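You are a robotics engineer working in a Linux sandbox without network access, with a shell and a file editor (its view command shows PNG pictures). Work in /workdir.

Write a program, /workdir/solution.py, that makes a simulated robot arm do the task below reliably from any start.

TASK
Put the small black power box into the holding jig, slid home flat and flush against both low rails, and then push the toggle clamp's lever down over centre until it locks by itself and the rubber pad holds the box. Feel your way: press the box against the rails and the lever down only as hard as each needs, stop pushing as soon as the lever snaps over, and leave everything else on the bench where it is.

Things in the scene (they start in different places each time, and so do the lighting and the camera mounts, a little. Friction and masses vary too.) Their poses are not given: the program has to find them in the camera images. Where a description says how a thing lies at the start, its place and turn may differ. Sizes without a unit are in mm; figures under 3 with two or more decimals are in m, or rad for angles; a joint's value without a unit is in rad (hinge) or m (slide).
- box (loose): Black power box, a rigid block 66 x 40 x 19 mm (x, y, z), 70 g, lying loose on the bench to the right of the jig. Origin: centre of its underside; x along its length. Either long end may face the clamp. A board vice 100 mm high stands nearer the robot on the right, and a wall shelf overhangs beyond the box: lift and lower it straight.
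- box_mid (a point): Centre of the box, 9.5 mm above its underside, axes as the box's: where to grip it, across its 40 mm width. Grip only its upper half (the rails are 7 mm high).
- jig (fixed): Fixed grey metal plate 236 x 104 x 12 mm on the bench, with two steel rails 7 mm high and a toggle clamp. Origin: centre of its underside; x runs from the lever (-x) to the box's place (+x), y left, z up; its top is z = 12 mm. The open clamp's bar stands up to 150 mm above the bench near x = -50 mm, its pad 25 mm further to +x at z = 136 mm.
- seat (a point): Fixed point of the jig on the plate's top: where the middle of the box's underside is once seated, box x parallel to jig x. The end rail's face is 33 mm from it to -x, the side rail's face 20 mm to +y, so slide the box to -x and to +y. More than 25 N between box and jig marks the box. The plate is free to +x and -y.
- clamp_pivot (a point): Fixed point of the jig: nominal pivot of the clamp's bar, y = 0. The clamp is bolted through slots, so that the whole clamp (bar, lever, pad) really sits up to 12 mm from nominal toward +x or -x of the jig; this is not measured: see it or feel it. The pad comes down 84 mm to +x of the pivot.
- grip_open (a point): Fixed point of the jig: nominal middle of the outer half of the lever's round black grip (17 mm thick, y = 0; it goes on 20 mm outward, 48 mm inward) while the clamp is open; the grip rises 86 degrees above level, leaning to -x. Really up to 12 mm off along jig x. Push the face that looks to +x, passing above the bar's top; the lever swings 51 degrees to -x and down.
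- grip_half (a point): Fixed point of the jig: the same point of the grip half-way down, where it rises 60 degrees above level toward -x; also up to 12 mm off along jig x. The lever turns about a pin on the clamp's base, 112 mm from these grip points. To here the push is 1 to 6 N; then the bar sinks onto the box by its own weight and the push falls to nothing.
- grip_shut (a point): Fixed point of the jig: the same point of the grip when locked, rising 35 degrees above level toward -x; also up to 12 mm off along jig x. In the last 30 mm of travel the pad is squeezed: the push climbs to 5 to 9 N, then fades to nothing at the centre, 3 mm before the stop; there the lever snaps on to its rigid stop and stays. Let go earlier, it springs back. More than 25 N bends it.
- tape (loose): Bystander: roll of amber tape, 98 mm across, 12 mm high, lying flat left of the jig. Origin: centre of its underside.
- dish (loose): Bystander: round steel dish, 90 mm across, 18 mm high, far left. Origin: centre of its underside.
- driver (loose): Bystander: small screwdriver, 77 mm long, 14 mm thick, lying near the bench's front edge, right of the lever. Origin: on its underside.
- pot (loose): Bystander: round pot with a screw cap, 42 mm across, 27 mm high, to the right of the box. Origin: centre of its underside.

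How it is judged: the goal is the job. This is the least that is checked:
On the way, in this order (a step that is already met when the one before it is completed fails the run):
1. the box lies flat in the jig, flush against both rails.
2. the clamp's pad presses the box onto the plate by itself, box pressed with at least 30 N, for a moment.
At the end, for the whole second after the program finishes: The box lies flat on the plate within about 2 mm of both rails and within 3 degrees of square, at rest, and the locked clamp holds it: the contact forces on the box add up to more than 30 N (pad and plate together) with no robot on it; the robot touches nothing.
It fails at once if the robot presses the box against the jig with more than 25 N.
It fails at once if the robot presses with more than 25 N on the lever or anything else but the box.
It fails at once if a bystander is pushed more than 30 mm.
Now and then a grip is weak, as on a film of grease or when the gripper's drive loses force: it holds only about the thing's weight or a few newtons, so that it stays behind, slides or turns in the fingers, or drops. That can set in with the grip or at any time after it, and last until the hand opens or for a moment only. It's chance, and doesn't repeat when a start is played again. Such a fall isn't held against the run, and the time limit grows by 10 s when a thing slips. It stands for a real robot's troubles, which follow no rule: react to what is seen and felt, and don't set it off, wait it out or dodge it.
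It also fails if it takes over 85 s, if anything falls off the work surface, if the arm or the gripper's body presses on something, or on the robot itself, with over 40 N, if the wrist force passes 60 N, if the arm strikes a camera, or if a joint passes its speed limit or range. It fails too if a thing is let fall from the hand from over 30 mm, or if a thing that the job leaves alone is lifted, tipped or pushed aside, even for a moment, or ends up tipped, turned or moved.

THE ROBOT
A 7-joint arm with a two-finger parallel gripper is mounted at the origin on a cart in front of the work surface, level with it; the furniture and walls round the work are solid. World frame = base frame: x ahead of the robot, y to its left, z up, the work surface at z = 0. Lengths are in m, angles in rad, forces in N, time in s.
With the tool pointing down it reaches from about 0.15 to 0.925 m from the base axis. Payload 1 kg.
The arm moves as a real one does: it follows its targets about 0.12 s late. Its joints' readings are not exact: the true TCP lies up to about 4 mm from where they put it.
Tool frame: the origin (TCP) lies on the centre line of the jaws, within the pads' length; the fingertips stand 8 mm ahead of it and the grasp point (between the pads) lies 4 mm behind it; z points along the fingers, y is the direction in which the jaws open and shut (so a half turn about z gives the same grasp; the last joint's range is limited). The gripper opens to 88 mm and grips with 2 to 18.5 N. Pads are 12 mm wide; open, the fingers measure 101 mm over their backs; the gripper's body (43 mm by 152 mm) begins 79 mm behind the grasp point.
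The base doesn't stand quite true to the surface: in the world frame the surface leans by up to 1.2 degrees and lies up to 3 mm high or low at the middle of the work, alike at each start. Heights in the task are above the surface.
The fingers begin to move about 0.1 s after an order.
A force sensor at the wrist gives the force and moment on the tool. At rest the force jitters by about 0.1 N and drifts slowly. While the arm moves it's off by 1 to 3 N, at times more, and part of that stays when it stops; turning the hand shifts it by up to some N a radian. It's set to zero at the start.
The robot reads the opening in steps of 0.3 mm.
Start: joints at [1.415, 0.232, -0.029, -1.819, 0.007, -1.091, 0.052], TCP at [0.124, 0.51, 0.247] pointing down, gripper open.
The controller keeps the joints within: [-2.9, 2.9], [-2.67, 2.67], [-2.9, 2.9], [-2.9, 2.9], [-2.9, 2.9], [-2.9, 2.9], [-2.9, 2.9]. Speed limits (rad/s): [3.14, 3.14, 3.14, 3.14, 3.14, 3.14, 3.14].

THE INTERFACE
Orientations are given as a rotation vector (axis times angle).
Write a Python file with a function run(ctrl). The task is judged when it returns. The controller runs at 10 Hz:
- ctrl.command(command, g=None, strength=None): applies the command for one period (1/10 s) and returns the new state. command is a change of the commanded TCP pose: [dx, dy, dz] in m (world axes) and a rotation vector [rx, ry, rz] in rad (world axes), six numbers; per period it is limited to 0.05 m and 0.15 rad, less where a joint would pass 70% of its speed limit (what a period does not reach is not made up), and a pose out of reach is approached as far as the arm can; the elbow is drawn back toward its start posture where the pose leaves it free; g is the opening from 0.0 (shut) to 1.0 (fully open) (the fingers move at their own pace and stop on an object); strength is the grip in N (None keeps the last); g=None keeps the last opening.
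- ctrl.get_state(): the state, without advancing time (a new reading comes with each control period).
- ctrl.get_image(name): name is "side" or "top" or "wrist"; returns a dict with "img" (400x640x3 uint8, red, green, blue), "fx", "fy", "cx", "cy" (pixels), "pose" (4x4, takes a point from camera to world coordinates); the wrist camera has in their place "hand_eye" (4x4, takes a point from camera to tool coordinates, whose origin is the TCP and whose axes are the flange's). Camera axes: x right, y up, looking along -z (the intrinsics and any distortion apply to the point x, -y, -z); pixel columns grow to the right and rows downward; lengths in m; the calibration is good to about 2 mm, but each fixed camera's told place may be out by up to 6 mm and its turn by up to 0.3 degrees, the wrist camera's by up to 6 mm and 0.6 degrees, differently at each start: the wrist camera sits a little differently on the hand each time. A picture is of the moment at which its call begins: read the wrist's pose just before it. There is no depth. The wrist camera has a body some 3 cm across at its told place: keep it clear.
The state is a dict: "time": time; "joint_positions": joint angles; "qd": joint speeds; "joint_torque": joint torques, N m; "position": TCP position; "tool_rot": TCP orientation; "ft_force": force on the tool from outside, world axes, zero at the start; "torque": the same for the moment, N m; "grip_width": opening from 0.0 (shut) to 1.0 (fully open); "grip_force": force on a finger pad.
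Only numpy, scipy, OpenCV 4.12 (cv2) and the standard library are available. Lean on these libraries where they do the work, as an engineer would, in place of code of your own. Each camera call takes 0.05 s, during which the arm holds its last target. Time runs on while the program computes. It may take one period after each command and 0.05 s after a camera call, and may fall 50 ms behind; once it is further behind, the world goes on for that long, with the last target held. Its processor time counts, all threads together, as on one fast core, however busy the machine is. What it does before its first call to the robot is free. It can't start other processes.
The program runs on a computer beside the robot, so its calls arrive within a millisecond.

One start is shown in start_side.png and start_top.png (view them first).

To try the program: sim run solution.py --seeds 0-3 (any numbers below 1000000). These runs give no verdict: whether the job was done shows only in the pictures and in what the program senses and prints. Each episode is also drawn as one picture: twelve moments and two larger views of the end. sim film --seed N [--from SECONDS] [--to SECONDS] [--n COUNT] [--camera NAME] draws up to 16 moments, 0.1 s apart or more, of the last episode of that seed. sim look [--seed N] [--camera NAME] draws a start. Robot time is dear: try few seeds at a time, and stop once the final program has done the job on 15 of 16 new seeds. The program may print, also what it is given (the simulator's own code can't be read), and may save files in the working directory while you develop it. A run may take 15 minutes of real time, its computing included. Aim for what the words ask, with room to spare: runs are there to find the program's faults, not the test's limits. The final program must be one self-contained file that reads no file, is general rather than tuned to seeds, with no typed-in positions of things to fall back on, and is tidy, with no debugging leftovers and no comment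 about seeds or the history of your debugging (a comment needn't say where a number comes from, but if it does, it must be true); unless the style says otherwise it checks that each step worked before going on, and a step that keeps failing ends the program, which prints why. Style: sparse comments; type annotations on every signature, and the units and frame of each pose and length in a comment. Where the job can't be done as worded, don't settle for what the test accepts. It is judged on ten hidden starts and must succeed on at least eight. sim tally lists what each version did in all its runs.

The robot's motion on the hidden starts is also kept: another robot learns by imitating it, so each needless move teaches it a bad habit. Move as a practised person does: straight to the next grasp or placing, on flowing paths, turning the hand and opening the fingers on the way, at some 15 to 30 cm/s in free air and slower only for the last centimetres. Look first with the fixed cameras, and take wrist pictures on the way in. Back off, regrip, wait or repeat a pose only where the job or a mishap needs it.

View /workdir/start_side.png

View /workdir/start_top.png

```bash
cd /workdir; ls -la; sim --help; nproc; python3 -V
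```

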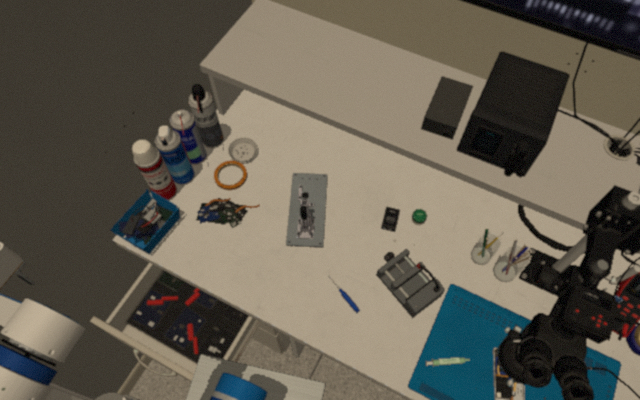

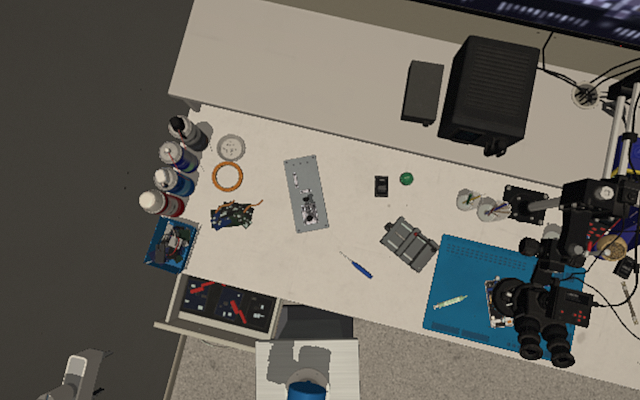

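```text
total 792
drwxr-xr-x  3 agent agent   4096 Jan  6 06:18 .
drwxr-xr-x 23 root  root    4096 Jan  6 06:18 ..
drwxr-xr-x  2 agent agent   4096 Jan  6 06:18 pics
-rw-r--r--  1 agent agent 423360 Jan  1  1970 start_side.png
-rw-r--r--  1 agent agent 369590 Jan  1  1970 start_top.png
usage: sim [-h] {run,look,film,tally} ...

positional arguments:
  {run,look,film,tally}

options:
  -h, --help            show this help message and exit
4
Python 3.13.15
```

```bash
cd /workdir; for c in run look film tally; do sim $c --help; done; ls pics; cat > probe.py <<'E'
import numpy as np, pickle, cv2
def run(ctrl):
    s=ctrl.get_state(); print(s)
    d={'s':s}
    for n in ['side','top','wrist']:
        d[n]=ctrl.get_image(n)
        print(n,{k:v for k,v in d[n].items() if k!='img'})
    pickle.dump(d,open('probe.pkl','wb'))
E
sim run probe.py --seeds 0; ls . pics
```

```text
usage: sim run [-h] [--seeds SEEDS] [--film] program

positional arguments:
  program

options:
  -h, --help     show this help message and exit
  --seeds SEEDS
  --film
usage: sim look [-h] [--seed SEED] [--camera CAMERA]

options:
  -h, --help       show this help message and exit
  --seed SEED
  --camera CAMERA
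usage: sim film [-h] [--seed SEED] [--from START] [--to STOP] [--n N]
                [--camera CAMERA]

options:
  -h, --help       show this help message and exit
  --seed SEED
  --from START
  --to STOP
  --n N
  --camera CAMERA
usage: sim tally [-h] [program]

positional arguments:
  program

options:
  -h, --help  show this help message and exit
seed 0: ran (1.45 s)
  peaks (forces smoothed over 0.04 s; joint_speed as a share of its limit): {'wrist_N': 0.01, 'joint_speed': 0.0}
  printed:
    {'time': 0.0, 'joint_positions': array([ 1.41549765,  0.23150974, -0.0286218 , -1.8194379 ,  0.00759625,
           -1.09105476,  0.05210968]), 'qd': array([-0.0012026 , -0.00072488, -0.00119165, -0.00031486,  0.00124089,
            0.00308282, -0.00041762]), 'joint_torque': array([ -0.06592694, -13.01506142,  -0.3552151 ,   6.63929131,
            -0.22800074,   0.03040098,   0.0276378 ]), 'position': array([0.12407027, 0.51004602, 0.24647783]), 'tool_rot': array([ 2.47015414e+00,  1.94100072e+00, -5.40240384e-04]), 'ft_force': array([0., 0., 0.]), 'torque': array([-0.00330733, -0.0021393 , -0.00497474]), 'grip_force': 0.0, 'grip_width': 1.0014185201997277}
    side {'fx': 496.9538721760681, 'fy': 496.9538721760681, 'cx': 325.2201763204735, 'cy': 204.25970940364385, 'pose': array([[ 0.15667262,  0.86756838, -0.47199448, -0.05997068],
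           [-0.98763771,  0.13518113, -0.07935879, -0.17066886],
           [-0.00504443,  0.4785929 ,  0.87802243,  1.26997249],
           [ 0.        ,  0.        ,  0.        ,  1.        ]])}
    top {'fx': 456.6971900614909, 'fy': 456.6971900614909, 'cx': 314.90930416298454, 'cy': 199.97054704608865, 'pose': array([[ 0.00267789,  0.99430126, -0.10657311,  0.44195473],
           [-0.99995104,  0.00367772,  0.00918622, -0.02543133],
           [ 0.00952582,  0.10654329,  0.99426243,  1.42238893],
           [ 0.        ,  0.        ,  0.        ,  1.        ]])}
    wrist {'fx': 359.75713067442445, 'fy': 359.75713067442445, 'cx': 317.9346618155832, 'cy': 197.48760358512652, 'hand_eye': array([[-1.68194311e-04,  9.56894245e-01,  2.90436525e-01,
             7.63332688e-02],
           [ 9.99999983e-01,  1.39950783e-04,  1.18016180e-04,
            -1.81125569e-02],
           [ 7.22821842e-05,  2.90436540e-01, -9.56894253e-01,
            -1.39349611e-01],
           [ 0.00000000e+00,  0.00000000e+00,  0.00000000e+00,
             1.00000000e+00]])}
1 run
.:
pics
probe.pkl
probe.py
start_side.png
start_top.png

pics:
```

```bash
cd /workdir; ls -R pics; cat > v.py <<'E'
import pickle,cv2,numpy as np
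d=pickle.load(open('probe.pkl','rb'))
a=[cv2.resize(d['side']['img'][150:290,260:460],None,fx=5,fy=5,interpolation=cv2.INTER_CUBIC),cv2.resize(d['top']['img'][130:270,250:450],None,fx=5,fy=5,interpolation=cv2.INTER_CUBIC)]
cv2.imwrite('a.png',np.vstack(a)[:,:,::-1])
cv2.imwrite('b.png',np.vstack([d[n]['img'] for n in ['side','top','wrist']])[:,:,::-1])
E
python3 v.py; for s in 1 2 3 4 5; do sim look --seed $s --camera top; done
```

View /workdir/a.png

View /workdir/b.png

```text
pics:
picture: /workdir/pics/look_1.png
picture: /workdir/pics/look_2.png
picture: /workdir/pics/look_3.png
picture: /workdir/pics/look_4.png
picture: /workdir/pics/look_5.png
```

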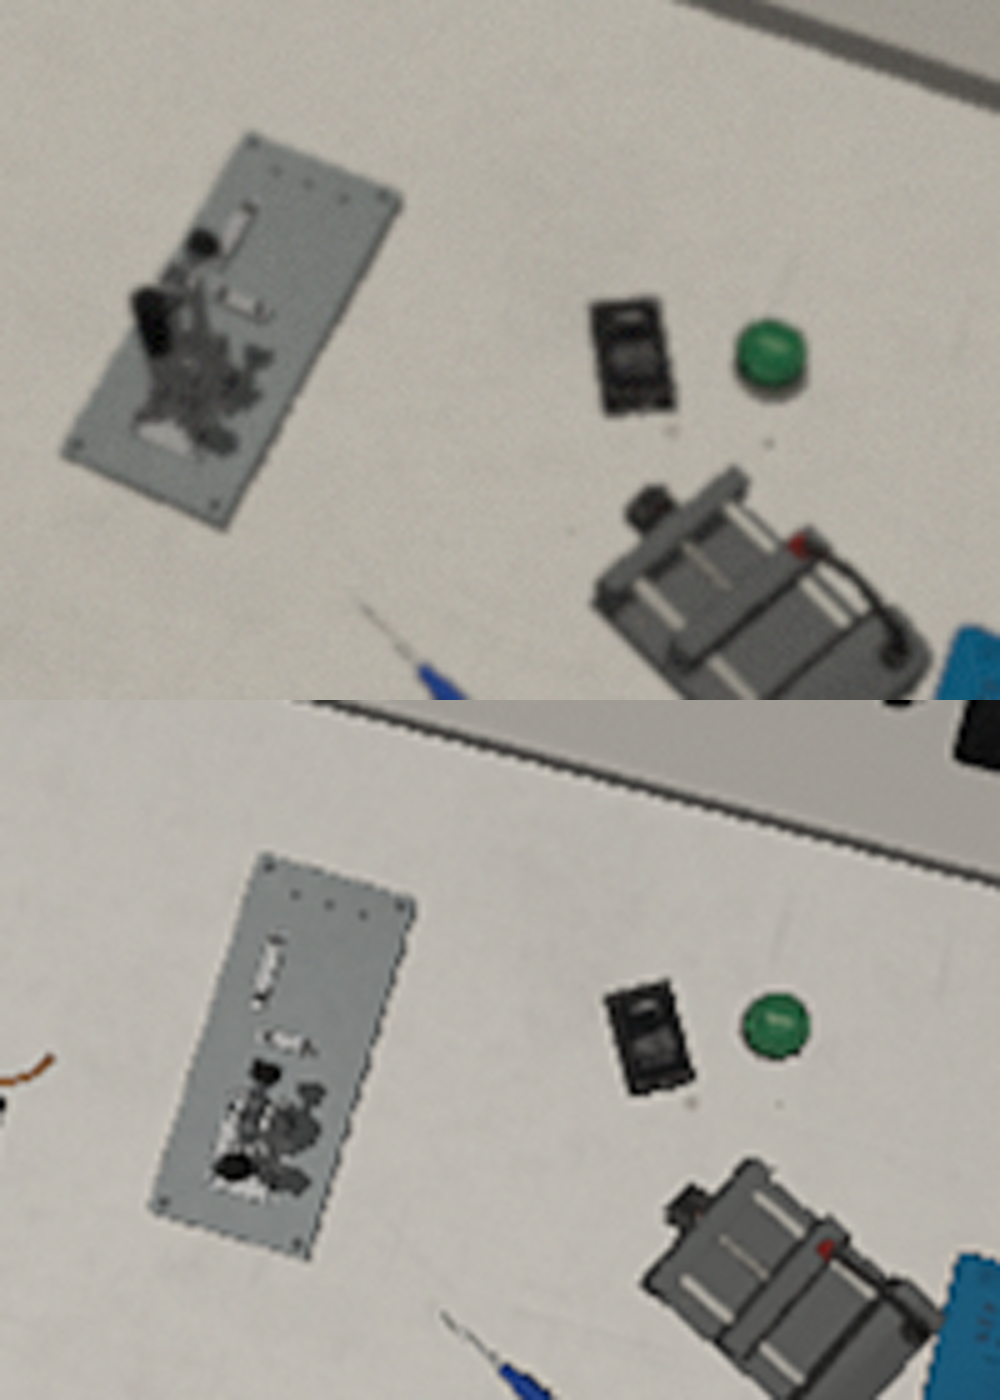

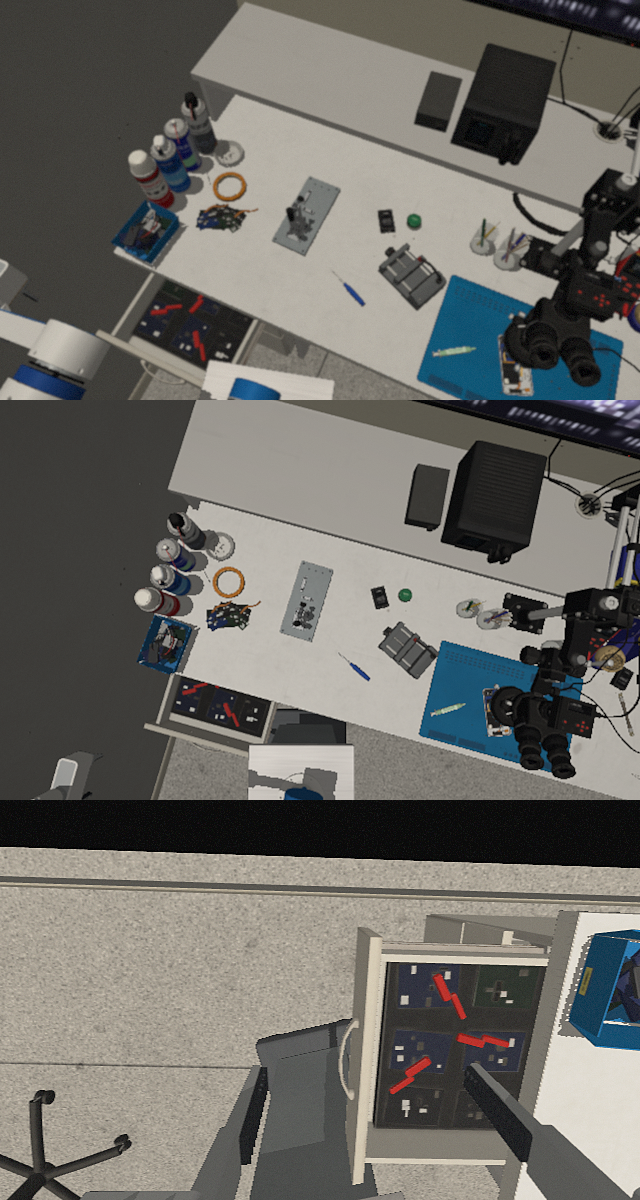

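```bash
cd /workdir; for s in 6 7 8 9 10 11 12; do sim look --seed $s --camera top >/dev/null; done; python3 -c "
import cv2,numpy as np
im=[cv2.imread(f'pics/look_{s}.png') for s in range(1,13)]
print(im[0].shape)
im=[cv2.resize(i[100:320,170:490],None,fx=1.5,fy=1.5) for i in im]
cv2.imwrite('a.png',np.vstack([np.hstack(im[i:i+3]) for i in (0,3,6,9)]))"
```

View /workdir/a.png

```text
(400, 640, 3)
```

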